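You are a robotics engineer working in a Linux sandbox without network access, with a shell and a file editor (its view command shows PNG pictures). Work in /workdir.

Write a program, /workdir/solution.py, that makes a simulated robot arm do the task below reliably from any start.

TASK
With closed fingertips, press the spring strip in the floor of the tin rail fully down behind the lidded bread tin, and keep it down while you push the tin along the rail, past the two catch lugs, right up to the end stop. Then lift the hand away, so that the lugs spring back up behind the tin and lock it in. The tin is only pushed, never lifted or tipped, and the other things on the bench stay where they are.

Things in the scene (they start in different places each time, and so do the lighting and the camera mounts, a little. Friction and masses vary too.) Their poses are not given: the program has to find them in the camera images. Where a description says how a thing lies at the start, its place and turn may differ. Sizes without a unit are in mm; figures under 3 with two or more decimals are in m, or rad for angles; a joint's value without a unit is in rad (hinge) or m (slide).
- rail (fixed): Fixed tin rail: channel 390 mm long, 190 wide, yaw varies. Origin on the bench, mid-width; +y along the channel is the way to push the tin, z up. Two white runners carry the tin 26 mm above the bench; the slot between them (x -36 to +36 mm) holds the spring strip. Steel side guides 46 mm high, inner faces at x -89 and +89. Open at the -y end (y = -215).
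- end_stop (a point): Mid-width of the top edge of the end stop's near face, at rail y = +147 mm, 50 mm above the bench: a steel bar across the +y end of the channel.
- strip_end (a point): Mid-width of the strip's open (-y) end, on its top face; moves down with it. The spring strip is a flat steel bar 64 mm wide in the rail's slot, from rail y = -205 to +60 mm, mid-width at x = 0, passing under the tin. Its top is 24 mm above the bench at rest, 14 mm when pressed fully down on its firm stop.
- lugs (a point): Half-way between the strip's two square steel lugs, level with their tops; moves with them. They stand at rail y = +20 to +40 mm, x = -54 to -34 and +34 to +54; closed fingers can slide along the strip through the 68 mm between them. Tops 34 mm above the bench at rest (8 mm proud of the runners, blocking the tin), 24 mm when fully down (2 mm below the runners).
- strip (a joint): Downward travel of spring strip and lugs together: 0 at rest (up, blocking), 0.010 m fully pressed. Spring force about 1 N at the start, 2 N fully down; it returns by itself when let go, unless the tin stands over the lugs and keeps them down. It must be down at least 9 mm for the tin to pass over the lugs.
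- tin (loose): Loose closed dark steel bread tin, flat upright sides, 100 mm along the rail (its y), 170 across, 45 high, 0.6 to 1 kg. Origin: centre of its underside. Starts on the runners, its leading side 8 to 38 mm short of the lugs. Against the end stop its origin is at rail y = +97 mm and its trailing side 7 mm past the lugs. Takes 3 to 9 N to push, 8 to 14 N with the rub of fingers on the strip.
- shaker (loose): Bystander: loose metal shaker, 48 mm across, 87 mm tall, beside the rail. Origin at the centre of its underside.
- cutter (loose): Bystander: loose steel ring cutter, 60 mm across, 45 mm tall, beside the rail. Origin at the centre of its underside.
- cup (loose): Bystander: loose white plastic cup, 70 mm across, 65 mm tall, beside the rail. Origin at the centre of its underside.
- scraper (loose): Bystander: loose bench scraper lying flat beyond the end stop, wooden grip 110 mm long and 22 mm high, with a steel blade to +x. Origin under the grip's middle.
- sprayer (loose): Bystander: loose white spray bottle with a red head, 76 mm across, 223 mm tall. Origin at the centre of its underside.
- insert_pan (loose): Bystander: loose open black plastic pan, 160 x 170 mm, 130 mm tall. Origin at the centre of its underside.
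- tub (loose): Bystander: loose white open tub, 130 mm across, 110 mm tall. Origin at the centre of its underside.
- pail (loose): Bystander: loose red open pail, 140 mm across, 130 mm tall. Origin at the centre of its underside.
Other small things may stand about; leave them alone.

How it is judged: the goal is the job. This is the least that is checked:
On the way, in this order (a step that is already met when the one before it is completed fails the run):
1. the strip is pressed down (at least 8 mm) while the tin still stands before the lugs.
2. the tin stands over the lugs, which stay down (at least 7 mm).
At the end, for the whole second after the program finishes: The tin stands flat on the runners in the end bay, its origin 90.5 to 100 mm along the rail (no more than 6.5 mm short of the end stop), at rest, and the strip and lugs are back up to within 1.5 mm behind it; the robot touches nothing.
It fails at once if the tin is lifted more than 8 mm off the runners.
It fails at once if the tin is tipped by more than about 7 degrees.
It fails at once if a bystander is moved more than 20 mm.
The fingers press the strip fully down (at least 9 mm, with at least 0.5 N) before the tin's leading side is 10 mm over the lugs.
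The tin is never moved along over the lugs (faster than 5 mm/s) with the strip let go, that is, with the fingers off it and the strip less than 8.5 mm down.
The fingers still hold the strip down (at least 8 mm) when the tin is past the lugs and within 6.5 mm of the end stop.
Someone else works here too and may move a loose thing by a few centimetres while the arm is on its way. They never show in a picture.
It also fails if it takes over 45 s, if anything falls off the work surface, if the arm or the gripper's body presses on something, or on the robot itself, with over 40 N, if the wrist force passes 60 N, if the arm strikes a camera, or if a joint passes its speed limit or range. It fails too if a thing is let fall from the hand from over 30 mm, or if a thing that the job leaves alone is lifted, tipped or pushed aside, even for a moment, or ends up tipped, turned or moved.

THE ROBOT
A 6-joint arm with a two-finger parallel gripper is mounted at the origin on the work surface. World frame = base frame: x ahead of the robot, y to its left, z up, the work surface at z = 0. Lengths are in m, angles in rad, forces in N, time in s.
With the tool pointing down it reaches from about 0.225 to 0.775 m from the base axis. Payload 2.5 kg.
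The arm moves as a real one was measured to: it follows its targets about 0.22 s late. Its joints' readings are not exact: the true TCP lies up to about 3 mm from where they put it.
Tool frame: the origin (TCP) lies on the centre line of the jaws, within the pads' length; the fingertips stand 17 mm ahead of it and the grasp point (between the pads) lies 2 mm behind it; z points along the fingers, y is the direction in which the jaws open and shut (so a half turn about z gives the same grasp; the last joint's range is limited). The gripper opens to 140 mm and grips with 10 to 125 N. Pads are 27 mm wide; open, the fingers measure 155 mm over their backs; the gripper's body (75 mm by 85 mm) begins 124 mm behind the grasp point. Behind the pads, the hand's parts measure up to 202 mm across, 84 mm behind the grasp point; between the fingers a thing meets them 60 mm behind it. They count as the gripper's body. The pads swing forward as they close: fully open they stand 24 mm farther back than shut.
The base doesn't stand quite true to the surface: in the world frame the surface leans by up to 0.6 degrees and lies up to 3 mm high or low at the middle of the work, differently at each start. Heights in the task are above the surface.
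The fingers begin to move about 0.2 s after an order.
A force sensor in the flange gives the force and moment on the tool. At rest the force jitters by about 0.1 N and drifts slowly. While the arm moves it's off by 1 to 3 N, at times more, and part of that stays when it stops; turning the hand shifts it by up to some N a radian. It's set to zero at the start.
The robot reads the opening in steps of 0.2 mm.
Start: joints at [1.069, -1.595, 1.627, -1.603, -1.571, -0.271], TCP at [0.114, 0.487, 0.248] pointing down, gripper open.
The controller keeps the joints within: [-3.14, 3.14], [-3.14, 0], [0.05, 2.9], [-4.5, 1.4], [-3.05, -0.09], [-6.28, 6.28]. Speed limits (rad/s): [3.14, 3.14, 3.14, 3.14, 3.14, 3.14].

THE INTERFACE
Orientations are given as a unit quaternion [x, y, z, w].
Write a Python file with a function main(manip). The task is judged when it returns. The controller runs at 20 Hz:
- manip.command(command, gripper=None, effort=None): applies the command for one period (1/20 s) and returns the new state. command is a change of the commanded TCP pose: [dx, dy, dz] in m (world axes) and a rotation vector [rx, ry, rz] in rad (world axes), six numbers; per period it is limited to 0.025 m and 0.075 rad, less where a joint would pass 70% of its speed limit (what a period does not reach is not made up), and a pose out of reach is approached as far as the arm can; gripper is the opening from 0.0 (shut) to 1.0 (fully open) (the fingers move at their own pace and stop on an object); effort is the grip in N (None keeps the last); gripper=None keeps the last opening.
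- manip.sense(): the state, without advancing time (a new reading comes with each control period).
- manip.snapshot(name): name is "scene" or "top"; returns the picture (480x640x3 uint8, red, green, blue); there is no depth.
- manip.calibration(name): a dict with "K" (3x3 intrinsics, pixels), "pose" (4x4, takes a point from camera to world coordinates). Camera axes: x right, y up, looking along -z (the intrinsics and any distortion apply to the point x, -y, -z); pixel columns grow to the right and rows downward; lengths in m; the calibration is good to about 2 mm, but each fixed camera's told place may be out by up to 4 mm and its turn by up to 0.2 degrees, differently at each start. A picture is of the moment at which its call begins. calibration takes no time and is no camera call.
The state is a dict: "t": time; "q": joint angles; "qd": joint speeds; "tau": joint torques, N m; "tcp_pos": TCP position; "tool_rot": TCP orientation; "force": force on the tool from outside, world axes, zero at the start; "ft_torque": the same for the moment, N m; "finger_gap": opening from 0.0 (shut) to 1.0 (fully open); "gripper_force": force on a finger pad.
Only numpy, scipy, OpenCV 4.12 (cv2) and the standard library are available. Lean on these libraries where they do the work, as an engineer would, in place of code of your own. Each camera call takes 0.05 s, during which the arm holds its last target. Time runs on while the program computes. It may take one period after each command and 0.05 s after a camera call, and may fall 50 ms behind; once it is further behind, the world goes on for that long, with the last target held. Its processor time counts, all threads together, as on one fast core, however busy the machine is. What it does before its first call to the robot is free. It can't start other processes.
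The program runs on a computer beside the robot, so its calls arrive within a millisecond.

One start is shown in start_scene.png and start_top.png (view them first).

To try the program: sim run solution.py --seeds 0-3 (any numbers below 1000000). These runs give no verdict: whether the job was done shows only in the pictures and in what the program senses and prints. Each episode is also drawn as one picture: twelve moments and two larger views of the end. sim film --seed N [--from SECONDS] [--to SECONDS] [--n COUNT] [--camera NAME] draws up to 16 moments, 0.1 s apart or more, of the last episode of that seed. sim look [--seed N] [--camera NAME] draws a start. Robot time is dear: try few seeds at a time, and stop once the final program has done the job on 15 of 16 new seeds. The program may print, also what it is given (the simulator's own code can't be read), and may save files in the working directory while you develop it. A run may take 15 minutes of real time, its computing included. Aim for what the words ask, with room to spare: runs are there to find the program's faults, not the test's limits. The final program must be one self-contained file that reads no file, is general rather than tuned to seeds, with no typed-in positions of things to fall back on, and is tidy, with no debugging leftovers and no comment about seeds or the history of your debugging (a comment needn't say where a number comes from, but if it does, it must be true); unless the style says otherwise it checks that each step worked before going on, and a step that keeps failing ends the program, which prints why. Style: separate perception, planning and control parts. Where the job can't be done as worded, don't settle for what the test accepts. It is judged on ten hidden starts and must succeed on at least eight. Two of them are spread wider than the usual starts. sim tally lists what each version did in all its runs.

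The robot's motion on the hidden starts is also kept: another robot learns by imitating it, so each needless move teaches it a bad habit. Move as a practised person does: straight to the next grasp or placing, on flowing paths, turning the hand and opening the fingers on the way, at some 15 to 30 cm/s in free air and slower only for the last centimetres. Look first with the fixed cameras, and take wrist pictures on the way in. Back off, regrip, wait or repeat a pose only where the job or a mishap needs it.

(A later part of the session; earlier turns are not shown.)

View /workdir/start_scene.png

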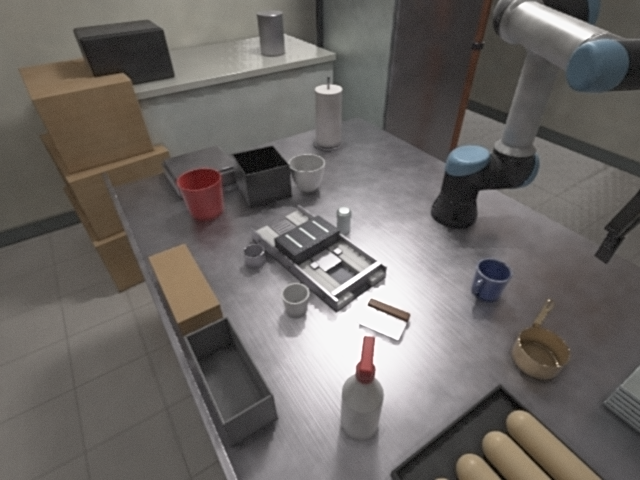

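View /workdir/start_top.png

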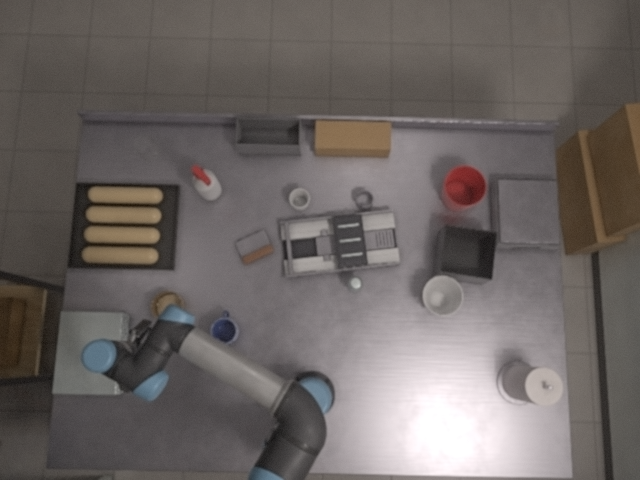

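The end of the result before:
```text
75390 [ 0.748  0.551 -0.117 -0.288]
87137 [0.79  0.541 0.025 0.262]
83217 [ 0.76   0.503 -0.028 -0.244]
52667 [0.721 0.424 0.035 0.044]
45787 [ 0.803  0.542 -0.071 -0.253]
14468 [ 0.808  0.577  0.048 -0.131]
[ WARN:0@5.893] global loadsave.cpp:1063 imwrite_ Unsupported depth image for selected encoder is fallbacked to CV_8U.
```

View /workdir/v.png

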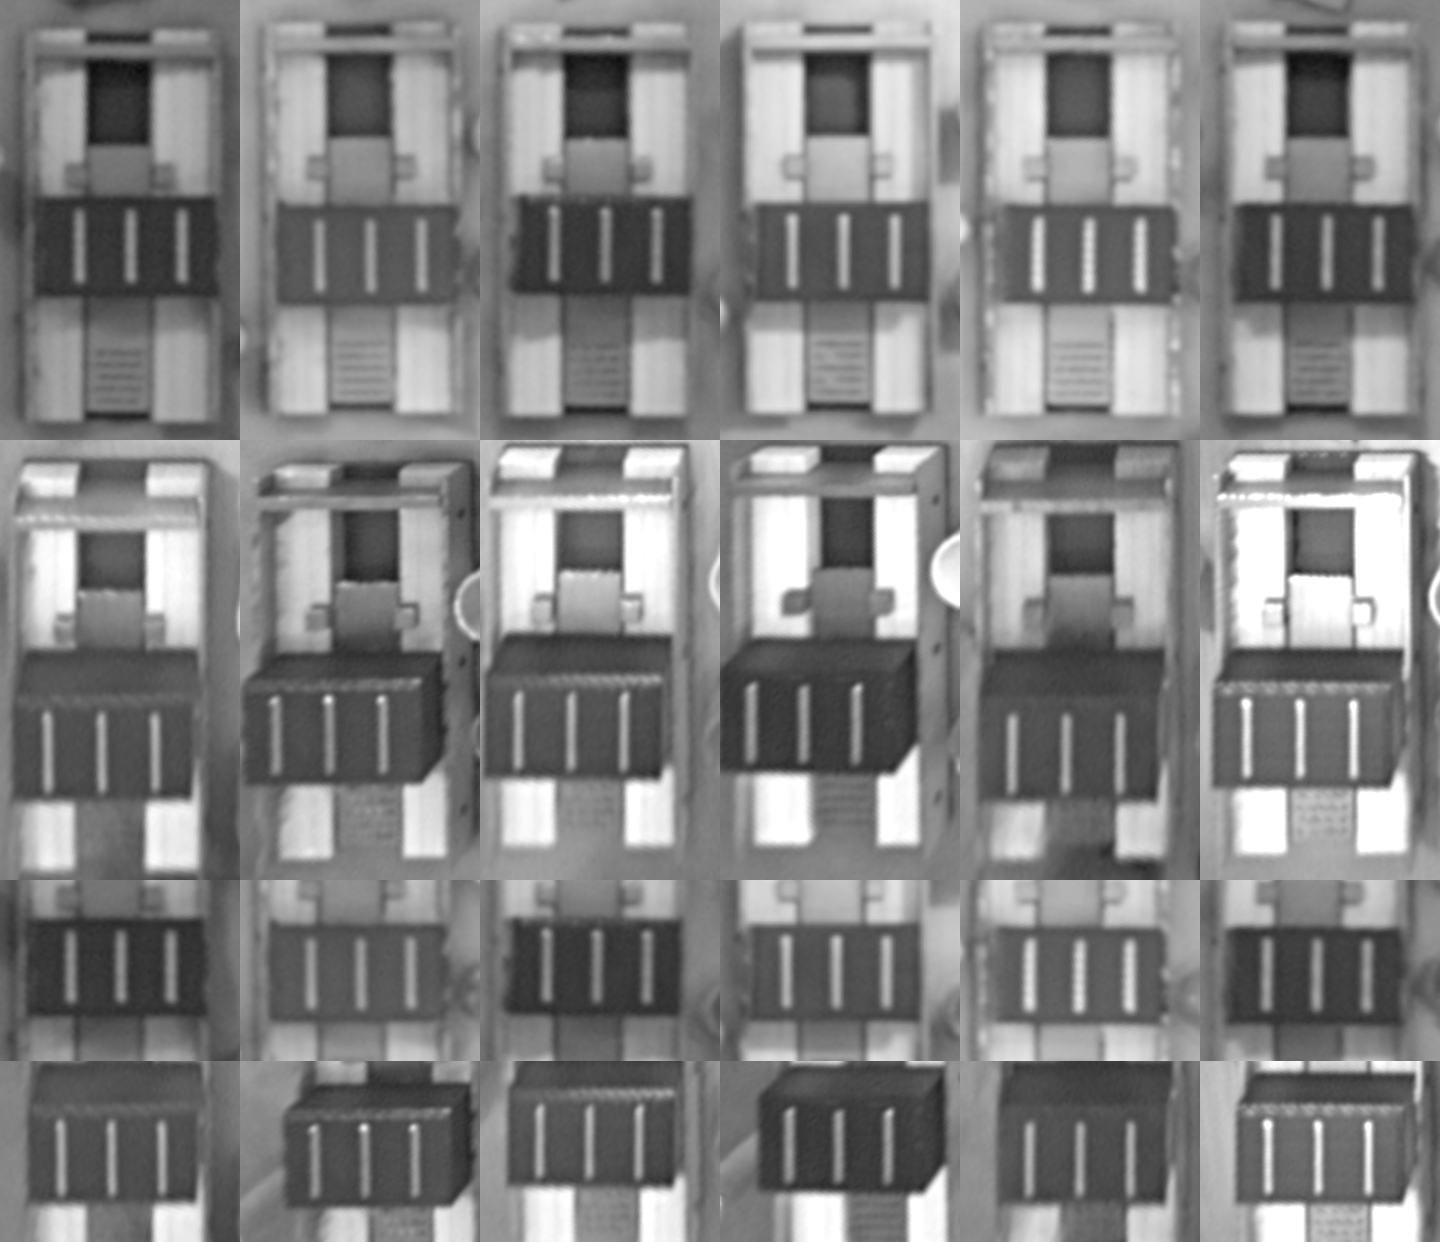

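```bash
cd /workdir; cat > p1.py <<'E'
"""Press the rail's spring strip down, push the bread tin to the end stop and let the lugs lock it in.

Lengths are in m, angles in rad, forces in N. Rail frame: x across, y the way to push, z up.
"""
from dataclasses import dataclass

import cv2
import numpy as np
from scipy.interpolate import BPoly
from scipy.spatial.transform import Rotation

cv2.setNumThreads(1)

# Rail and tin.
RAIL_Y = (-0.215, 0.175)
SLOT_X, GUIDE_X = 0.036, 0.089
RUNNER_Z = 0.026
STRIP_Y = (-0.205, 0.060)
STRIP_UP_Z, STRIP_DOWN_Z = 0.024, 0.014
LUG_Y = (0.020, 0.040)
STOP_Y = 0.147
TIN_HALF_X, TIN_HALF_Y, LID_Z = 0.085, 0.050, 0.071
TIN_HOME_Y = STOP_Y - TIN_HALF_Y


class StepFailed(Exception):
    """A step of the job did not work; the message says why."""


@dataclass
class Frame:
    """A frame on the bench, turned about the vertical."""
    origin: np.ndarray
    yaw: float

    @property
    def axes(self):
        return Rotation.from_euler("z", self.yaw).as_matrix()

    def to_world(self, points):
        return np.asarray(points) @ self.axes.T + self.origin

    def to_local(self, points):
        return (np.asarray(points) - self.origin) @ self.axes


# ---------------------------------------------------------------- perception

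DARK, STEEL, WHITE = 60, 135, 200


def both_sides(x, y, z, grey):
    return [(x, y, z, grey), ((-x[1], -x[0]), y, z, grey)]


def rail_model():
    """The rail as boxes (x range, y range, z range, grey), in drawing order."""
    return [((-0.095, 0.095), RAIL_Y, (0.0, 0.006), DARK),
            *both_sides((SLOT_X, GUIDE_X), RAIL_Y, (0.006, RUNNER_Z), WHITE),
            ((-SLOT_X, SLOT_X), STRIP_Y, (STRIP_UP_Z, STRIP_UP_Z), STEEL),
            *both_sides((0.034, 0.054), LUG_Y, (RUNNER_Z, 0.034), STEEL),
            *both_sides((GUIDE_X, 0.095), RAIL_Y, (RUNNER_Z, 0.046), STEEL),
            ((-0.095, 0.095), (STOP_Y, 0.159), (RUNNER_Z, 0.050), STEEL)]


def tin_model(y):
    """The tin, with the three bright ribs of its lid, centred at rail y."""
    body = ((-TIN_HALF_X, TIN_HALF_X), (y - TIN_HALF_Y, y + TIN_HALF_Y), (RUNNER_Z, LID_Z), DARK)
    return [body] + [((x - 0.003, x + 0.003), (y - 0.038, y + 0.038), (LID_Z, LID_Z), WHITE)
                     for x in (-0.05, 0.0, 0.05)]


class Grid:
    """A regular grid on a level plane of a frame; pictures and models are compared on it."""

    def __init__(self, x, y, z, step):
        self.corner, self.z, self.step = np.array([x[0], y[0]]), z, step
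        xs, ys = np.meshgrid(*(np.arange(lo, hi + step / 2, step) for lo, hi in (x, y)))
        self.points = np.dstack([xs, ys, np.full_like(xs, z)])

    def draw(self, boxes, eye, background=STEEL):
        """The boxes as they appear on this plane when seen from the point eye."""
        fine, bits = 4, 4
        rows, cols = self.points.shape[:2]
        canvas = np.full((rows * fine, cols * fine), background, np.uint8)
        for x, y, z, grey in boxes:
            rays = np.stack(np.meshgrid(x, y, z), -1).reshape(-1, 3) - eye
            on_plane = eye[:2] + rays[:, :2] * (self.z - eye[2]) / rays[:, 2:]
            cells = ((on_plane - self.corner) / self.step + 0.5) * fine - 0.5
            outline = cv2.convexHull(np.rint(cells * 2 ** bits).astype(np.int32))
            cv2.fillConvexPoly(canvas, outline, grey, shift=bits)
        return cv2.resize(canvas, (cols, rows), interpolation=cv2.INTER_AREA).astype(np.float32)


def edges(image):
    """Band-pass of the log brightness: keeps outlines, drops uneven lighting and noise."""
    log = np.log(image + 20)
    return cv2.GaussianBlur(log, (0, 0), 1) - cv2.GaussianBlur(log, (0, 0), 4)


def best_match(image, image_grid, pattern, pattern_grid):
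    """The best correlation of pattern within image, and the pattern's (x, y) shift there."""
    _, score, _, cell = cv2.minMaxLoc(cv2.matchTemplate(image, pattern, cv2.TM_CCOEFF_NORMED))
    return score, image_grid.corner + np.array(cell) * image_grid.step - pattern_grid.corner


class Camera:
    """A fixed camera. It keeps its own view of the rail's pose, so that its calibration error
    cancels when it measures the tin along the rail."""
    BENCH = Grid((-0.6, 0.6), (-0.6, 0.6), RUNNER_Z, 0.01)
    OUTLINE = Grid((-0.1, 0.1), (-0.22, 0.18), RUNNER_Z, 0.01)
    RAIL = Grid((-0.11, 0.11), (-0.24, 0.2), RUNNER_Z, 0.002)
    CHANNEL = Grid((-0.086, 0.086), (-0.23, 0.17), LID_Z, 0.001)
    LID = Grid((-0.076, 0.076), (-0.048, 0.048), LID_Z, 0.001)

    def __init__(self, manip, name):
        self.manip, self.name = manip, name
        calibration = manip.calibration(name)
        self.intrinsics, self.pose = np.array(calibration["K"]), np.array(calibration["pose"])
        self.image = self.rail = None

    def look(self):
        self.image = cv2.cvtColor(self.manip.snapshot(self.name), cv2.COLOR_RGB2GRAY).astype(np.float32)

    def eye(self, frame):
        return frame.to_local(self.pose[:3, 3])

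    def rectify(self, frame, grid):
        """The last picture, resampled on a grid of the frame."""
        to_world = np.column_stack([frame.axes[:, :2] * grid.step,
                                    frame.to_world(grid.points[0, 0]) - self.pose[:3, 3]])
        homography = self.intrinsics @ np.diag([1, -1, -1]) @ self.pose[:3, :3].T @ to_world
        return cv2.warpPerspective(self.image, homography, grid.points.shape[1::-1],
                                   flags=cv2.INTER_LINEAR | cv2.WARP_INVERSE_MAP,
                                   borderMode=cv2.BORDER_REPLICATE)

    def search_rail(self):
        """Rough poses of the rail, best first, from a search over the bench and all turns."""
        pattern = self.OUTLINE.draw(rail_model() + tin_model(-0.053), np.array([0, 0, self.pose[2, 3]]))
        found = []
        for yaw in np.radians(np.arange(-180, 180, 5)):
            bench = Frame(np.array([0.5, 0.0, 0.0]), yaw)
            score, shift = best_match(self.rectify(bench, self.BENCH), self.BENCH, pattern, self.OUTLINE)
            found.append((score, Frame(bench.to_world([*shift, 0]), yaw)))
        return [frame for _, frame in sorted(found, key=lambda item: -item[0])]

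    def fit_rail(self, guess):
        """Align the rail's model, less what the tin may hide, with the picture; returns the correlation."""
        grid, eye = self.RAIL, self.eye(guess)
        pattern = edges(grid.draw(rail_model(), eye))
        hidden = grid.draw([((-0.1, 0.1), (-0.135, 0.022), (RUNNER_Z, LID_Z), 255)], eye, 0) > 0
        mask = (~hidden & (np.abs(grid.points[..., 0]) < 0.075)).astype(np.uint8)
        wide = Grid((-0.14, 0.14), (-0.27, 0.23), RUNNER_Z, grid.step)
        _, shift = best_match(edges(self.rectify(guess, wide)), wide, pattern * mask, grid)
        guess = Frame(guess.to_world([*shift, 0]), guess.yaw)
        try:
            score, warp = cv2.findTransformECC(
                pattern, edges(self.rectify(guess, grid)), np.eye(2, 3, dtype=np.float32),
                cv2.MOTION_EUCLIDEAN, (cv2.TERM_CRITERIA_COUNT | cv2.TERM_CRITERIA_EPS, 30, 1e-4), mask, 3)
        except cv2.error:
            return 0.0
        shift = grid.corner + warp[:, 2] * grid.step - warp[:, :2] @ grid.corner
        self.rail = Frame(guess.to_world([*shift, 0]), guess.yaw + np.arctan2(warp[1, 0], warp[0, 0]))
        return score

    def find_tin(self):
        """The correlation of the lid in the last picture, and the tin's (x, y) in the rail frame."""
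        pattern = cv2.GaussianBlur(self.LID.draw(tin_model(0.0), self.eye(self.rail)), (0, 0), 2.5)
        return best_match(self.rectify(self.rail, self.CHANNEL), self.CHANNEL, pattern, self.LID)
E
cat > t1.py <<'E'
from p1 import *
import pickle,glob,time
class M:
    def __init__(s,f): s.d=pickle.load(open(f,'rb'))
    def calibration(s,n): return s.d['cal'][n]
    def snapshot(s,n): return s.d[n][0]
rows=[[],[],[]]
for f in sorted(glob.glob('data/*.pkl')):
    m=M(f);cs=[Camera(m,n) for n in('top','scene')]
    for c in cs:c.look()
    t=time.process_time();gs=cs[0].search_rail();g=gs[0];print(f,np.degrees([a.yaw for a in gs[:8]]).round(),time.process_time()-t)
    for i,c in enumerate(cs):
        t=time.process_time();s=c.fit_rail(g);g=c.rail;t1=time.process_time();r=c.find_tin()
        print('  ',c.name,round(s,2),(g.origin*1e3).round(1),np.degrees(g.yaw).round(2),round(r[0],2),r[1]*1e3,round(t1-t,3),round(time.process_time()-t1,3))
        a=c.rectify(g,c.RAIL);b=c.RAIL.draw(rail_model()+tin_model(r[1][1]),c.eye(g))
        rows[i].append(cv2.resize(np.dstack([a,a,b])[::-1],None,fx=2.5,fy=2.5))
cv2.imwrite('v.png',np.vstack([np.hstack(r) for r in rows[:2]]).astype(np.uint8))
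E
python3 t1.py
```

View /workdir/v.png

```text
data/14468.pkl [-10.  -5.   0. 170. 175. -15.  15. -20.] 0.061702166999999974
   top 0.84 [576.3  50.1   0. ] -7.7 0.93 [ -2. -58.] 0.021 0.005
   scene 0.73 [574.6  49.9   0. ] -7.0 0.91 [  0. -55.] 0.015 0.004
data/45787.pkl [-10. -15. -20. 165.  -5. 170. -30.   5.] 0.044935887999999924
   top 0.89 [541.3 -69.3   0. ] -14.96 0.93 [  0. -57.] 0.022 0.003
   scene 0.77 [539.8 -68.1   0. ] -14.31 0.93 [  2. -56.] 0.015 0.004
data/52667.pkl [   5.    0. -175. -180.   10. -170.   -5.  175.] 0.04281258700000001
   top 0.81 [422.8  37.3   0. ] 2.54 0.93 [ -3. -56.] 0.015 0.003
   scene 0.86 [423.3  44.6   0. ] 2.82 0.93 [ -1. -51.] 0.012 0.003
data/75390.pkl [-15. -10. -20. 160. 165. -30. -35. -25.] 0.04141977500000005
   top 0.85 [ 548.8 -122.9    0. ] -16.91 0.94 [  1. -41.] 0.013 0.003
   scene 0.84 [ 535.9 -127.9    0. ] -16.63 0.92 [  2. -38.] 0.013 0.003
data/83217.pkl [-15. -10. 165. 170. -20. 160.  -5. -30.] 0.045426226000000014
   top 0.82 [500.9 -26.7   0. ] -14.17 0.9 [ -1. -48.] 0.015 0.004
   scene 0.74 [490.8 -20.5   0. ] -13.9 0.82 [  3. -39.] 0.013 0.004
data/87137.pkl [  15.   20.   10. -165. -160. -170.   25.   35.] 0.05192524700000001
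   top 0.87 [541.4  27.9   0. ] 15.2 0.94 [ -1. -56.] 0.013 0.003
   scene 0.71 [545.8  22.    0. ] 15.62 0.88 [  0. -51.] 0.013 0.003
```

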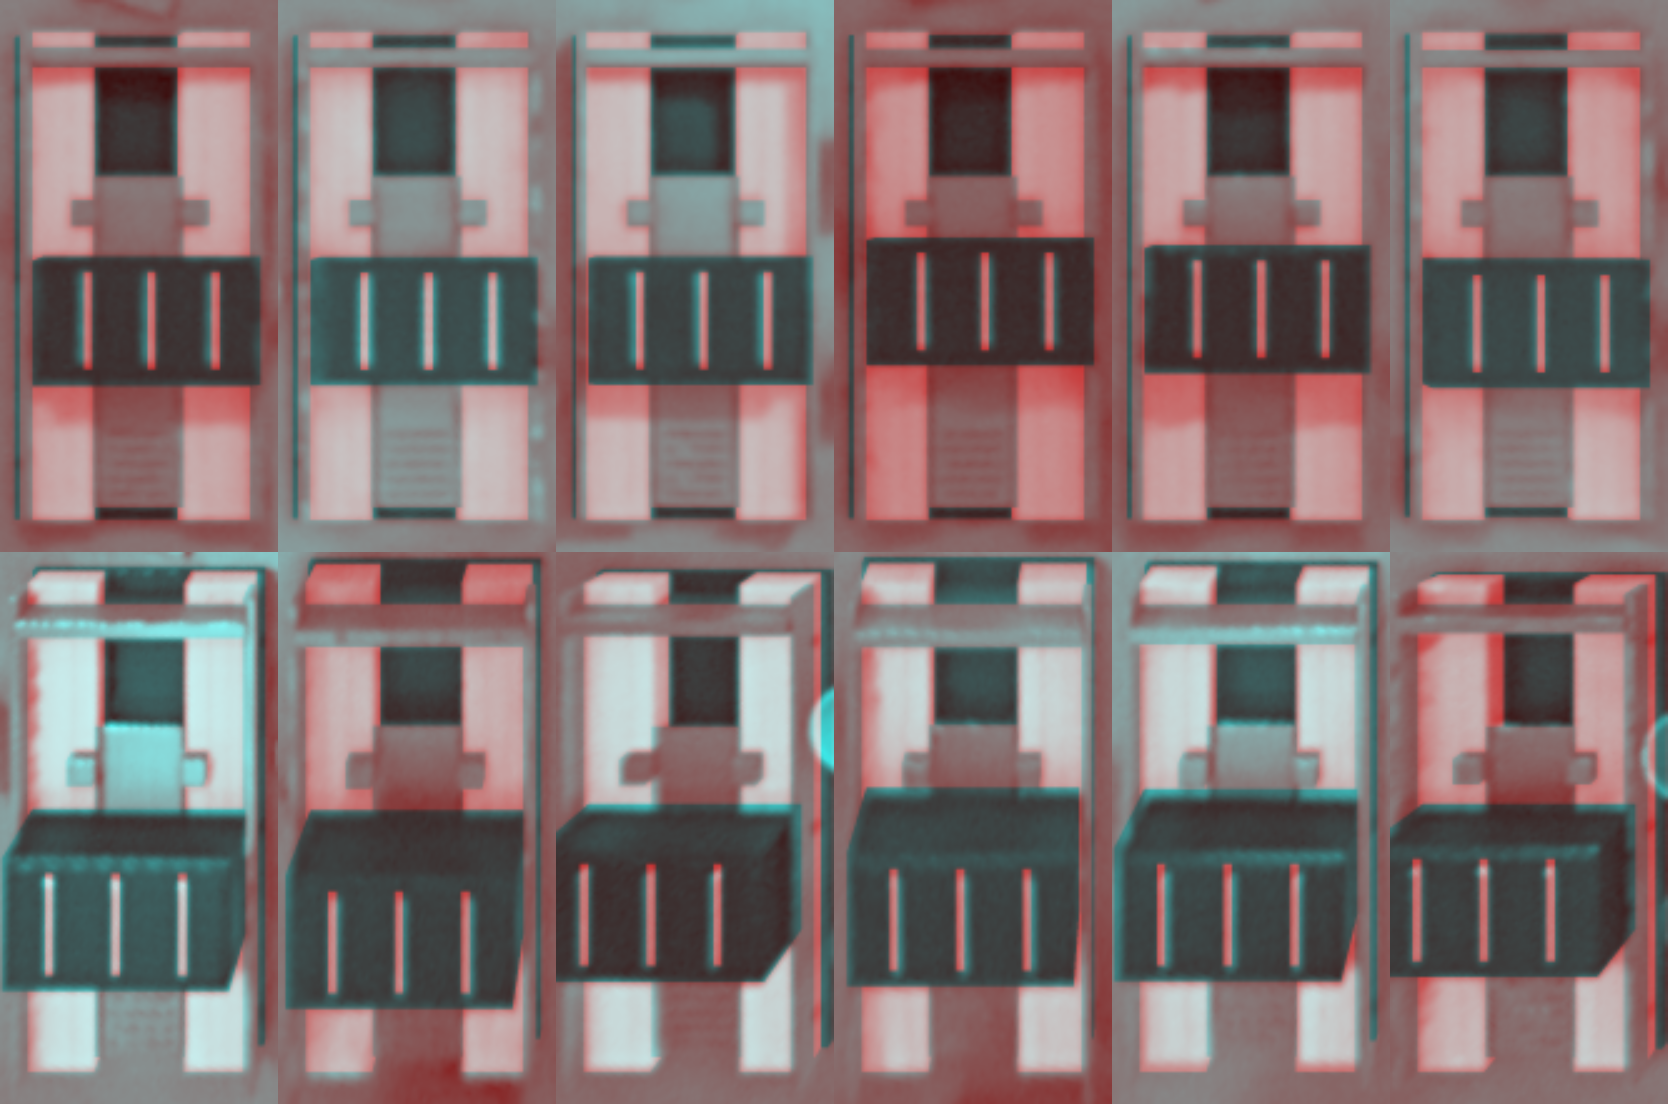

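```bash
cd /workdir; python3 - <<'E'
s=open('p1.py').read()
a=s.index('        pattern = cv2.GaussianBlur(self.LID')
s=s[:a]+'''        pattern = ribs(self.LID.draw(tin_model(0.0), self.eye(self.rail)))
        return best_match(ribs(self.rectify(self.rail, self.CHANNEL)), self.CHANNEL, pattern, self.LID)
'''
s=s.replace('''def best_match''','''def ribs(image):
    """Keeps only thin bright lines that run along the rail."""
    return cv2.morphologyEx(cv2.GaussianBlur(image, (0, 0), 2), cv2.MORPH_TOPHAT, np.ones((1, 21), np.uint8))


def best_match''').replace("Grid((-0.076, 0.076), (-0.048","Grid((-0.07, 0.07), (-0.048")
open('p1.py','w').write(s)
E
python3 t1.py | grep -v data
cat p1.py - > exp.py <<'E'
def main(m):
    cs=[Camera(m,n) for n in('top','scene')]
    for c in cs:c.look()
    cs[0].fit_rail(cs[0].search_rail()[0]);cs[1].fit_rail(cs[0].rail)
    R=Frame((cs[0].rail.origin+cs[1].rail.origin)/2,cs[0].rail.yaw)
    ty=cs[0].find_tin()[1][1]
    s=m.sense();cmd=R.to_local(s['tcp_pos']);log=[]
    rot=(Rotation.from_euler('xz',[np.pi,R.yaw+np.pi/2])*Rotation.from_quat(s['tool_rot']).inv()).as_rotvec()
    def st(d,r=(0,0,0)):
        nonlocal cmd
        cmd=cmd+d;s=m.command([*(R.axes@d),*r],gripper=0.,effort=100)
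        f=s['force']@R.axes;log.append([s['t'],*cmd,*R.to_local(s['tcp_pos']),*f,s['finger_gap']]);return f
    def go(p,n,r=np.zeros(3)):
        d=p-cmd;u=np.linspace(0,1,n+1);u=u**3*(10-15*u+6*u*u)
        for i,k in enumerate(np.diff(u)):
            st(d*k,r*k)
            if n>50 and i%6==0:
                cs[1].look();print(round(log[-1][0],2),np.round(log[-1][4:7],3),cs[1].find_tin())
    go([0,ty-.095,.15],80,rot);go([0,ty-.095,.07],25)
    for i in range(10):f0=st(np.zeros(3))
    while st(np.array([0,0,-.0004]))[2]-f0[2]<4.5 and cmd[2]>.01:pass
    for i in range(15):f=st(np.zeros(3))-f0
    while f[1]<22 and cmd[1]<.05:
        f=st(np.array([0,.0015 if cmd[1]<.02 else .0003,np.clip((f[2]-8)*5e-6,-.0002,.0002)]))-f0
    for i in range(10):st(np.zeros(3))
    for c in cs:c.look();print(c.find_tin())
    go(cmd+[0,-.003,0],8);go(cmd+[0,-.005,.11],25)
    for i in range(6):st(np.zeros(3))
    for c in cs:c.look();print(c.find_tin())
    np.save('log.npy',log)
E
sim run exp.py --seeds 0; python3 -c "
import numpy as np
np.set_printoptions(suppress=True,linewidth=200,threshold=1e9,precision=2)
l=np.load('log.npy');l[:,1:7]*=1e3
i=np.argmax(l[:,9]>4.5)
print(l[:i-6:5]);print(l[i-6:i+20]);print(l[i+20:-65:3]);print(l[-65:-20])"; python3 -c "import matplotlib"; ls pics
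```

```text
   top 0.84 [576.3  50.1   0. ] -7.7 0.92 [ -2. -56.] 0.013 0.003
   scene 0.73 [574.6  49.9   0. ] -7.0 0.97 [ 1.38777878e-14 -5.70000000e+01] 0.011 0.004
   top 0.89 [541.3 -69.3   0. ] -14.96 0.92 [ 1.38777878e-14 -5.70000000e+01] 0.019 0.005
   scene 0.77 [539.8 -68.1   0. ] -14.31 0.95 [  2. -60.] 0.012 0.004
   top 0.81 [422.8  37.3   0. ] 2.54 0.93 [ -3. -54.] 0.014 0.004
   scene 0.86 [423.3  44.6   0. ] 2.82 0.93 [ -1. -54.] 0.013 0.004
   top 0.85 [ 548.8 -122.9    0. ] -16.91 0.92 [  1. -41.] 0.013 0.004
   scene 0.84 [ 535.9 -127.9    0. ] -16.63 0.95 [  2. -42.] 0.014 0.004
   top 0.82 [500.9 -26.7   0. ] -14.17 0.93 [ -1. -46.] 0.014 0.004
   scene 0.74 [490.8 -20.5   0. ] -13.9 0.96 [  3. -44.] 0.011 0.004
   top 0.87 [541.4  27.9   0. ] 15.2 0.93 [ -1. -56.] 0.016 0.005
   scene 0.71 [545.8  22.    0. ] 15.62 0.94 [ 1.38777878e-14 -5.40000000e+01] 0.015 0.005
seed 0: stopped at 21.74 s: the force at the wrist passed 60 N (21.74 s)
  peaks (forces smoothed over 0.04 s; joint_speed as a share of its limit): {'wrist_N': 60.21, 'joint_speed': 0.35}
  printed:
    0.15 [-0.587  0.461  0.248] (0.9525706171989441, array([ 0.003, -0.042]))
    0.5 [-0.587  0.461  0.248] (0.9519996047019958, array([ 0.003, -0.043]))
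    0.85 [-0.58   0.454  0.247] (0.9527539014816284, array([ 0.002, -0.042]))
    1.2 [-0.558  0.432  0.243] (0.9522131085395813, array([ 0.002, -0.042]))
    1.55 [-0.518  0.391  0.237] (0.9502270817756653, array([ 0.002, -0.042]))
    1.9 [-0.459  0.333  0.228] (0.9509889483451843, array([ 0.002, -0.042]))
    2.25 [-0.387  0.261  0.215] (0.9519702196121216, array([ 0.003, -0.042]))
    2.6 [-0.307  0.18   0.202] (0.9507222771644592, array([ 0.003, -0.042]))
    2.95 [-0.226  0.098  0.188] (0.9512465596199036, array([ 0.002, -0.042]))
    3.3 [-0.151  0.02   0.176] (0.9526816010475159, array([ 0.002, -0.042]))
    3.65 [-0.088 -0.045  0.166] (0.9516536593437195, array([ 0.002, -0.042]))
    4.0 [-0.042 -0.093  0.157] (0.9519738554954529, array([ 0.002, -0.042]))
    4.35 [-0.014 -0.122  0.152] (0.9495252966880798, array([ 0.002, -0.042]))
    4.7 [-0.002 -0.134  0.15 ] (0.9504559636116028, array([ 0.002, -0.042]))
seed 0 drawn, picture: /workdir/pics/film_7_0.png
1 run
film_7_0.png
Traceback (most recent call last):
  File "<string>", line 4, in <module>
    l=np.load('log.npy');l[:,1:7]*=1e3
FileNotFoundError: [Errno 2] No such file or directory: 'log.npy'
Traceback (most recent call last):
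  File "<string>", line 1, in <module>
    import matplotlib
ModuleNotFoundError: No module named 'matplotlib'
```

View /workdir/pics/film_7_0.png

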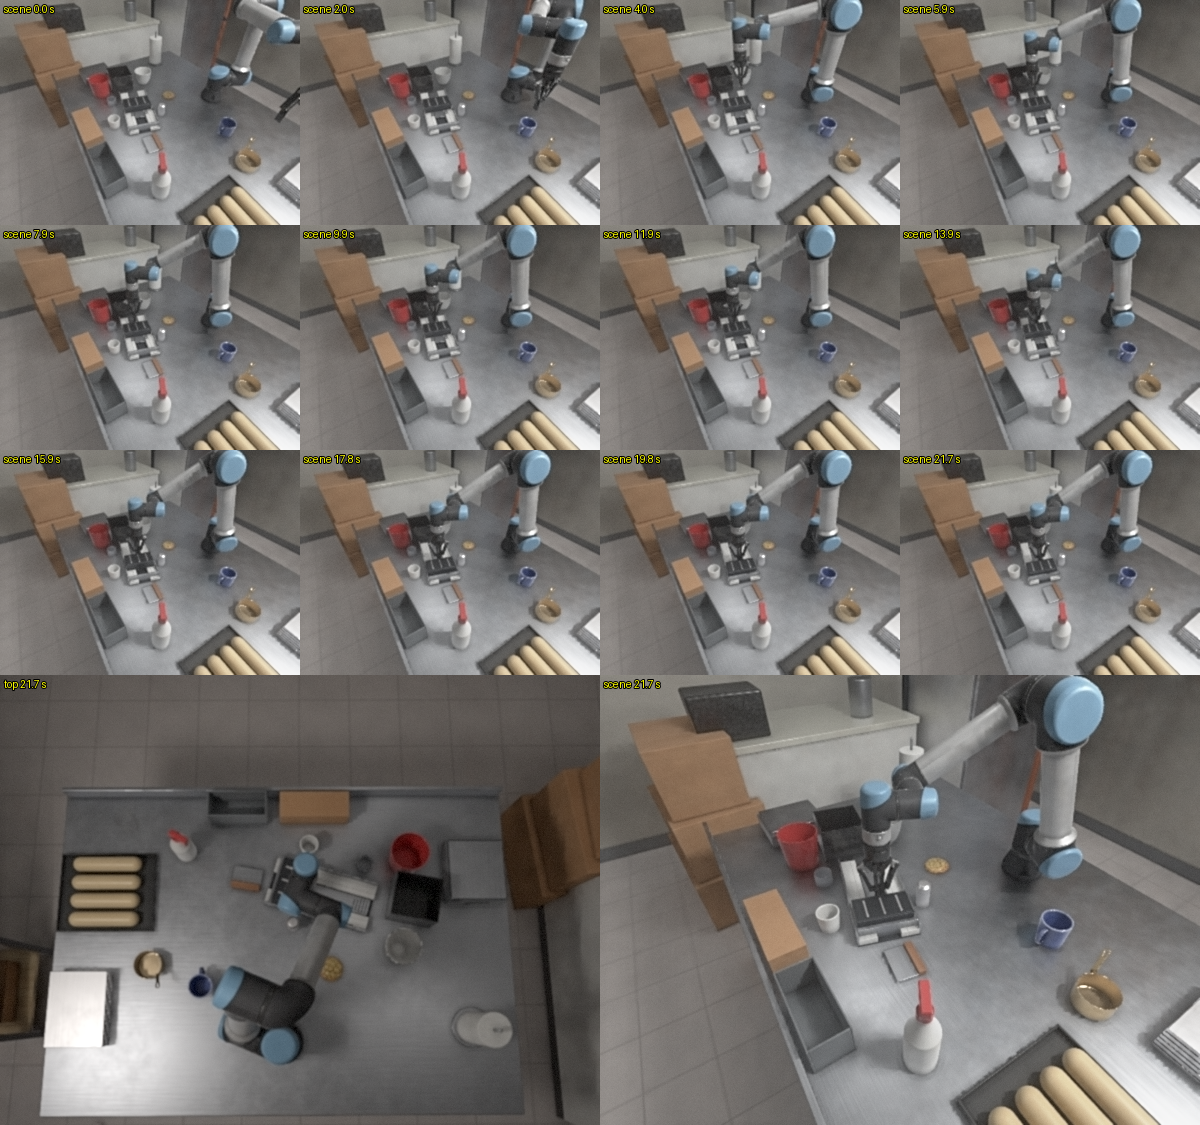

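```bash
cd /workdir; sed -i "s/;return f$/;print(*log[-1],file=fh,flush=True);return f/; s/;log=\[\]/;log=[];fh=open('log.txt','w')/; s/f\[1\]<22/f[1]<17/; s/if n>50 and/if 0 and/" exp.py
sim run exp.py --seeds 0; python3 -c "
import numpy as np
np.set_printoptions(suppress=True,linewidth=200,threshold=1e9,precision=2)
l=np.loadtxt('log.txt');l[:,1:7]*=1e3
i=np.argmax(l[:,9]>4.5)
print(l[:i-6:5]);print(l[i-6:i+20]);print(l[i+20:-65:3]);print(l[-65:-20])"
```

```text
seed 0: stopped at 21.04 s: the force at the wrist passed 60 N (21.04 s)
  peaks (forces smoothed over 0.04 s; joint_speed as a share of its limit): {'wrist_N': 60.16, 'joint_speed': 0.38}
seed 0 drawn, picture: /workdir/pics/film_8_0.png
1 run
[[   0.15 -587.41  461.38  248.2  -587.42  461.39  248.2    -0.06    0.09   -0.04    1.  ]
 [   0.4  -585.22  459.15  247.83 -587.13  461.1   248.14   -0.1     0.05   -0.01    0.84]
 [   0.65 -575.13  448.89  246.14 -583.43  457.3   247.45   -0.58    0.76    0.1     0.39]
 [   0.9  -553.4   426.79  242.51 -571.27  445.15  245.57   -0.79    0.47   -0.29    0.  ]
 [   1.15 -518.62  391.41  236.7  -547.22  421.15  241.77   -0.24    0.65   -0.21    0.  ]
 [   1.4  -471.3   343.29  228.79 -510.02  384.14  235.89   -0.99    1.97   -0.52    0.  ]
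 [   1.65 -413.5   284.52  219.12 -460.48  334.92  227.93   -0.31    1.69    0.22    0.  ]
 [   1.9  -348.42  218.33  208.24 -401.16  275.83  218.04    0.23    0.23   -0.03    0.  ]
 [   2.15 -279.95  148.7   196.8  -335.7   210.39  206.83   -1.15    1.     -0.53    0.  ]
 [   2.4  -212.34   79.94  185.5  -267.98  142.04  195.44   -0.07    0.46   -0.94    0.  ]
 [   2.65 -149.73   16.27  175.03 -201.99   74.22  184.7     0.33    0.29   -0.3     0.  ]
 [   2.9   -95.8   -38.58  166.01 -141.56   11.32  174.81    0.97   -0.25    0.19    0.  ]
 [   3.15  -53.32  -81.77  158.91  -90.    -42.51  166.05    0.55    0.39   -0.77    0.  ]
 [   3.4   -23.8  -111.8   153.98  -49.83  -84.35  158.96   -0.29   -0.36    0.29    0.  ]
 [   3.65   -7.02 -128.86  151.17  -22.33 -112.92  154.     -0.09    0.19   -0.6     0.  ]
 [   3.9    -0.68 -135.31  150.11   -7.02 -128.79  151.21    0.57   -0.14   -0.67    0.  ]
 [   4.15   -0.   -136.    149.95   -1.24 -134.75  150.18    0.06    0.58   -0.07    0.  ]
 [   4.4    -0.   -136.    142.54   -0.1  -135.87  148.97   -0.21    0.26   -0.13    0.  ]
 [   4.65   -0.   -136.    118.91    0.13 -136.04  138.15    0.53    0.1     0.13    0.  ]
 [   4.9    -0.   -136.     90.07    0.23 -136.09  114.      0.64    0.03    0.26    0.  ]
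 [   5.15   -0.   -136.     72.54    0.14 -136.06   87.98   -0.69   -0.62   -0.54    0.  ]
 [   5.4    -0.   -136.     70.     -0.   -136.01   73.51    0.07    0.41   -0.63    0.  ]
 [   5.65   -0.   -136.     70.     -0.01 -136.     70.41    0.04    0.04    0.21    0.  ]
 [   5.9    -0.   -136.     69.6    -0.   -136.     70.04    0.44    0.04    0.09    0.  ]
 [   6.15   -0.   -136.     67.6     0.01 -136.01   69.15    0.59    0.32   -0.13    0.  ]
 [   6.4    -0.   -136.     65.6     0.   -136.     67.31    0.56    0.13   -0.03    0.  ]
 [   6.65   -0.   -136.     63.6     0.01 -136.     65.32    0.39    0.19    0.04    0.  ]
 [   6.9    -0.   -136.     61.6     0.01 -136.     63.33   -0.14    0.16    0.7     0.  ]
 [   7.15   -0.   -136.     59.6     0.   -136.     61.33   -0.09    0.28    0.31    0.  ]
 [   7.4    -0.   -136.     57.6     0.01 -136.     59.33    0.53    0.04    0.28    0.  ]
 [   7.65   -0.   -136.     55.6     0.01 -136.     57.33    0.78    0.3     0.06    0.  ]
 [   7.9    -0.   -136.     53.6     0.   -136.     55.32    0.59    0.7     0.14    0.  ]
 [   8.15   -0.   -136.     51.6     0.   -136.     53.32    0.44    0.5     0.33    0.  ]
 [   8.4    -0.   -136.     49.6     0.   -136.     51.32    0.19   -0.17    0.55    0.  ]
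 [   8.65   -0.   -136.     47.6     0.   -136.     49.32    0.48   -0.3     0.1     0.  ]
 [   8.9    -0.   -136.     45.6    -0.   -136.     47.33    0.2     0.08    0.02    0.  ]
 [   9.15   -0.   -136.     43.6     0.01 -136.     45.33    0.27   -0.12    0.23    0.  ]
 [   9.4    -0.   -136.     41.6     0.02 -136.01   43.38    0.04    0.18    1.48    0.  ]
 [   9.65   -0.   -136.     39.6     0.03 -136.     41.4    -0.02   -0.37    1.77    0.  ]
 [   9.9    -0.   -136.     37.6     0.03 -136.     39.41   -0.31    0.13    2.      0.  ]
 [  10.15   -0.   -136.     35.6     0.03 -135.99   37.42   -0.06    0.72    2.13    0.  ]]
[[  10.35   -0.   -136.     34.      0.04 -135.99   35.83   -0.07    0.08    2.17    0.  ]
 [  10.4    -0.   -136.     33.6     0.04 -135.99   35.43   -0.35    0.57    2.29    0.  ]
 [  10.45   -0.   -136.     33.2     0.04 -135.99   35.03   -0.37    0.78    2.03    0.  ]
 [  10.5    -0.   -136.     32.8     0.04 -135.99   34.63   -0.29    0.83    2.43    0.  ]
 [  10.55   -0.   -136.     32.4     0.05 -135.99   34.23   -0.33    0.82    2.37    0.  ]
 [  10.6    -0.   -136.     32.      0.05 -135.99   33.84   -0.31    0.76    4.34    0.  ]
 [  10.65   -0.   -136.     31.6     0.12 -136.02   33.61   -2.39    1.4     9.65    0.  ]
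 [  10.7    -0.   -136.     31.6     0.19 -136.04   33.42   -3.88    2.03   13.78    0.  ]
 [  10.75   -0.   -136.     31.6     0.25 -136.06   33.26   -6.01    2.36   17.48    0.  ]
 [  10.8    -0.   -136.     31.6     0.29 -136.07   33.15   -6.92    2.7    19.99    0.  ]
 [  10.85   -0.   -136.     31.6     0.32 -136.08   33.08   -7.72    3.03   21.82    0.  ]
 [  10.9    -0.   -136.     31.6     0.34 -136.09   33.02   -8.12    3.35   23.22    0.  ]
 [  10.95   -0.   -136.     31.6     0.35 -136.09   33.     -8.53    3.35   23.73    0.  ]
 [  11.     -0.   -136.     31.6     0.36 -136.1    32.97   -8.52    3.54   23.93    0.  ]
 [  11.05   -0.   -136.     31.6     0.36 -136.1    32.97   -8.87    3.49   24.46    0.  ]
 [  11.1    -0.   -136.     31.6     0.37 -136.1    32.95   -8.89    3.23   24.69    0.  ]
 [  11.15   -0.   -136.     31.6     0.37 -136.1    32.95   -9.09    3.5    24.51    0.  ]
 [  11.2    -0.   -136.     31.6     0.37 -136.1    32.95   -9.      3.5    24.84    0.  ]
 [  11.25   -0.   -136.     31.6     0.38 -136.1    32.95   -9.11    3.38   24.78    0.  ]
 [  11.3    -0.   -136.     31.6     0.37 -136.1    32.94   -9.1     3.47   24.94    0.  ]
 [  11.35   -0.   -136.     31.6     0.38 -136.1    32.94   -9.21    3.5    24.82    0.  ]
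 [  11.4    -0.   -136.     31.6     0.38 -136.1    32.94   -9.31    3.34   25.21    0.  ]
 [  11.45   -0.   -134.5    31.69    0.37 -136.09   32.93   -9.42    3.53   24.95    0.  ]
 [  11.5    -0.   -133.     31.77    0.39 -135.98   32.95   -9.32    2.73   24.55    0.  ]
 [  11.55   -0.   -131.5    31.85    0.38 -135.84   32.99   -8.85    0.2    23.93    0.  ]
 [  11.6    -0.   -130.     31.93    0.37 -135.63   33.07   -8.83   -4.54   22.36    0.  ]]
[[  11.65   -0.   -128.5    32.01    0.36 -135.35   33.17   -8.28   -9.87   20.58    0.  ]
 [  11.8    -0.   -124.     32.16    0.69 -132.73   33.43   -1.83  -13.56   13.78    0.  ]
 [  11.95   -0.   -119.5    32.23    0.94 -128.15   33.52    0.99  -12.29   11.37   -0.  ]
 [  12.1    -0.   -115.     32.28    0.97 -123.58   33.58    0.33  -12.18   11.14   -0.  ]
 [  12.25   -0.   -110.5    32.32    0.97 -119.06   33.62    0.03  -11.33   11.41   -0.  ]
 [  12.4    -0.   -106.     32.37    0.97 -114.54   33.66   -0.38  -11.88   11.08   -0.  ]
 [  12.55   -0.   -101.5    32.42    0.97 -110.03   33.7     0.47  -11.45   11.58   -0.  ]
 [  12.7    -0.    -97.     32.48    0.97 -105.51   33.73    0.48  -11.83   11.     -0.  ]
 [  12.85   -0.    -92.5    32.52    0.97 -101.11   33.78    0.27  -13.22   10.87   -0.  ]
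 [  13.     -0.    -88.     32.57    0.95  -96.67   33.8     0.7   -13.48   10.77   -0.  ]
 [  13.15   -0.    -83.5    32.61    0.95  -92.18   33.84    0.75  -13.38   10.5    -0.  ]
 [  13.3    -0.    -79.     32.65    0.94  -87.69   33.86    0.46  -14.16    9.91   -0.  ]
 [  13.45   -0.    -74.5    32.68    0.95  -83.2    33.9    -0.62  -13.21   10.93   -0.  ]
 [  13.6    -0.    -70.     32.72    0.95  -78.7    33.92    0.36  -13.89   10.36   -0.  ]
 [  13.75   -0.    -65.5    32.75    0.95  -74.2    33.96    0.53  -13.56   10.4    -0.  ]
 [  13.9    -0.    -61.     32.8     0.96  -69.7    33.98   -0.39  -13.66   10.83   -0.  ]
 [  14.05   -0.    -56.5    32.84    0.96  -65.2    34.02   -0.18  -13.39   10.4    -0.  ]
 [  14.2    -0.    -52.     32.88    0.96  -60.7    34.04    0.22  -13.84   10.39   -0.  ]
 [  14.35   -0.    -47.5    32.92    0.96  -56.19   34.07    0.44  -13.87   10.3    -0.  ]
 [  14.5    -0.    -43.     32.95    0.96  -51.68   34.11    0.22  -13.58   10.77   -0.  ]
 [  14.65   -0.    -38.5    32.99    0.96  -47.18   34.13    0.33  -14.05    9.92   -0.  ]
 [  14.8    -0.    -34.     33.02    0.97  -42.67   34.16    0.35  -14.05   10.48   -0.  ]
 [  14.95   -0.    -29.5    33.05    0.97  -38.15   34.18    0.12  -13.98   10.14   -0.  ]
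 [  15.1    -0.    -25.     33.09    0.97  -33.65   34.22   -0.02  -13.62   10.94   -0.  ]
 [  15.25   -0.    -20.5    33.13    0.98  -29.14   34.24    0.37  -13.77   10.56   -0.  ]
 [  15.4    -0.    -16.     33.17    0.98  -24.63   34.27    0.17  -14.14   10.2    -0.  ]
 [  15.55   -0.    -11.5    33.2     0.97  -20.12   34.3     0.28  -14.66    9.85   -0.  ]
 [  15.7    -0.     -7.     33.23    0.98  -15.6    34.32    0.53  -13.33   10.62   -0.  ]
 [  15.85   -0.     -2.5    33.27    0.97  -11.08   34.34   -0.21  -13.83   10.44   -0.  ]
 [  16.     -0.      2.     33.3     0.97   -6.57   34.36    0.16  -13.56   10.61   -0.  ]
 [  16.15   -0.      6.5    33.34    0.98   -2.07   34.39    0.28  -13.78    9.86   -0.  ]
 [  16.3    -0.     11.     33.37    0.97    2.46   34.41    0.4   -14.08   10.08   -0.  ]
 [  16.45   -0.     15.5    33.41    0.98    6.97   34.45    0.32  -13.71   10.     -0.  ]
 [  16.6    -0.     20.     33.44    0.97   11.5    34.46    0.19  -13.45   10.37   -0.  ]
 [  16.75   -0.     20.9    33.47    0.97   15.66   34.49   -0.17  -12.9    10.     -0.  ]
 [  16.9    -0.     21.8    33.5     0.95   17.98   34.5     1.01  -13.03    9.98   -0.  ]
 [  17.05   -0.     22.7    33.53    0.94   19.31   34.51    0.77  -13.29   10.     -0.  ]
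 [  17.2    -0.     23.6    33.56    0.92   20.35   34.52    0.68  -13.1     9.55   -0.  ]
 [  17.35   -0.     24.5    33.58    0.91   21.3    34.52    0.71  -13.02    9.03   -0.  ]
 [  17.5    -0.     25.4    33.6     0.89   22.23   34.53    0.44  -13.57    8.86   -0.  ]
 [  17.65   -0.     26.3    33.6     0.88   23.15   34.54    0.26  -13.26    8.08   -0.  ]]
[[ 17.8   -0.    27.2   33.61   0.87  24.06  34.55  -0.14 -12.35   8.89  -0.  ]
 [ 17.85  -0.    27.5   33.62   0.87  24.36  34.55  -0.18 -12.28   8.38  -0.  ]
 [ 17.9   -0.    27.8   33.62   0.87  24.66  34.55  -0.02 -12.3    8.7   -0.  ]
 [ 17.95  -0.    28.1   33.62   0.87  24.96  34.56   0.09 -12.27   8.98  -0.  ]
 [ 18.    -0.    28.4   33.63   0.87  25.26  34.56   0.23 -12.25   9.24  -0.  ]
 [ 18.05  -0.    28.7   33.63   0.86  25.56  34.56   0.53 -12.39   9.3   -0.  ]
 [ 18.1   -0.    29.    33.64   0.87  25.88  34.56   0.5  -12.5    9.14  -0.  ]
 [ 18.15  -0.    29.3   33.65   0.86  26.17  34.56   0.61 -12.31   9.08  -0.  ]
 [ 18.2   -0.    29.6   33.65   0.86  26.47  34.56   0.32 -12.49   8.64  -0.  ]
 [ 18.25  -0.    29.9   33.65   0.86  26.78  34.57   0.08 -12.71   8.94  -0.  ]
 [ 18.3   -0.    30.2   33.66   0.86  27.09  34.57   0.99 -12.48   8.95  -0.  ]
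 [ 18.35  -0.    30.5   33.66   0.86  27.39  34.57   0.58 -12.73   8.63  -0.  ]
 [ 18.4   -0.    30.8   33.67   0.85  27.69  34.57   0.71 -12.59   8.79  -0.  ]
 [ 18.45  -0.    31.1   33.67   0.85  28.    34.57   0.35 -12.79   9.03  -0.  ]
 [ 18.5   -0.    31.4   33.68   0.85  28.3   34.58   0.51 -12.83   9.16  -0.  ]
 [ 18.55  -0.    31.7   33.68   0.85  28.6   34.58   0.52 -12.33   9.24  -0.  ]
 [ 18.6   -0.    32.    33.69   0.85  28.91  34.58   0.26 -12.48   9.19  -0.  ]
 [ 18.65  -0.    32.3   33.7    0.84  29.22  34.58   0.34 -12.1    8.56  -0.  ]
 [ 18.7   -0.    32.6   33.7    0.84  29.52  34.58   0.57 -12.31   8.65  -0.  ]
 [ 18.75  -0.    32.9   33.7    0.84  29.82  34.58   0.22 -12.34   8.58  -0.  ]
 [ 18.8   -0.    33.2   33.7    0.83  30.12  34.59   0.16 -12.06   8.33  -0.  ]
 [ 18.85  -0.    33.5   33.71   0.83  30.43  34.58   0.37 -12.24   8.61  -0.  ]
 [ 18.9   -0.    33.8   33.71   0.83  30.73  34.59   0.7  -12.29   8.4   -0.  ]
 [ 18.95  -0.    34.1   33.71   0.83  31.03  34.59   0.81 -12.23   8.32  -0.  ]
 [ 19.    -0.    34.4   33.71   0.83  31.34  34.6    0.59 -12.83   8.53  -0.  ]
 [ 19.05  -0.    34.7   33.72   0.83  31.64  34.6    1.09 -12.44   8.53  -0.  ]
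 [ 19.1   -0.    35.    33.72   0.83  31.94  34.6    0.89 -12.2    8.64  -0.  ]
 [ 19.15  -0.    35.3   33.72   0.83  32.24  34.6    0.91 -12.18   8.58  -0.  ]
 [ 19.2   -0.    35.6   33.73   0.82  32.55  34.6    0.51 -12.1    8.68  -0.  ]
 [ 19.25  -0.    35.9   33.73   0.82  32.84  34.6    0.36 -11.8    8.67  -0.  ]
 [ 19.3   -0.    36.2   33.73   0.82  33.15  34.6    0.08 -12.02   8.47  -0.  ]
 [ 19.35  -0.    36.5   33.74   0.82  33.45  34.6    0.19 -12.17   8.12  -0.  ]
 [ 19.4   -0.    36.8   33.74   0.82  33.76  34.61   0.13 -12.51   8.11  -0.  ]
 [ 19.45  -0.    37.1   33.74   0.82  34.06  34.61   0.1  -12.01   8.51  -0.  ]
 [ 19.5   -0.    37.4   33.74   0.81  34.36  34.6    0.28 -11.92   8.47  -0.  ]
 [ 19.55  -0.    37.7   33.74   0.81  34.66  34.61   0.44 -11.82   8.33  -0.  ]
 [ 19.6   -0.    38.    33.74   0.82  34.96  34.62   0.68 -11.41   8.62  -0.  ]
 [ 19.65  -0.    38.3   33.75   0.81  35.26  34.61   0.58 -11.64   8.72  -0.  ]
 [ 19.7   -0.    38.6   33.75   0.84  35.45  34.62   0.93 -12.81   8.26  -0.  ]
 [ 19.75  -0.    38.9   33.75   0.85  35.73  34.63   0.82 -12.79   8.42  -0.  ]
 [ 19.8   -0.    39.2   33.75   0.86  36.04  34.63   0.94 -12.3    8.47  -0.  ]
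 [ 19.85  -0.    39.5   33.76   0.87  36.34  34.63   0.95 -12.76   8.11  -0.  ]
 [ 19.9   -0.    39.8   33.76   0.88  36.6   34.63   0.78 -14.62   7.97  -0.  ]
 [ 19.95  -0.    40.1   33.76   0.87  36.65  34.64   0.68 -16.74   8.35  -0.  ]
 [ 20.    -0.    40.4   33.76   0.88  36.7   34.65   0.55 -18.49   8.5   -0.  ]]
```

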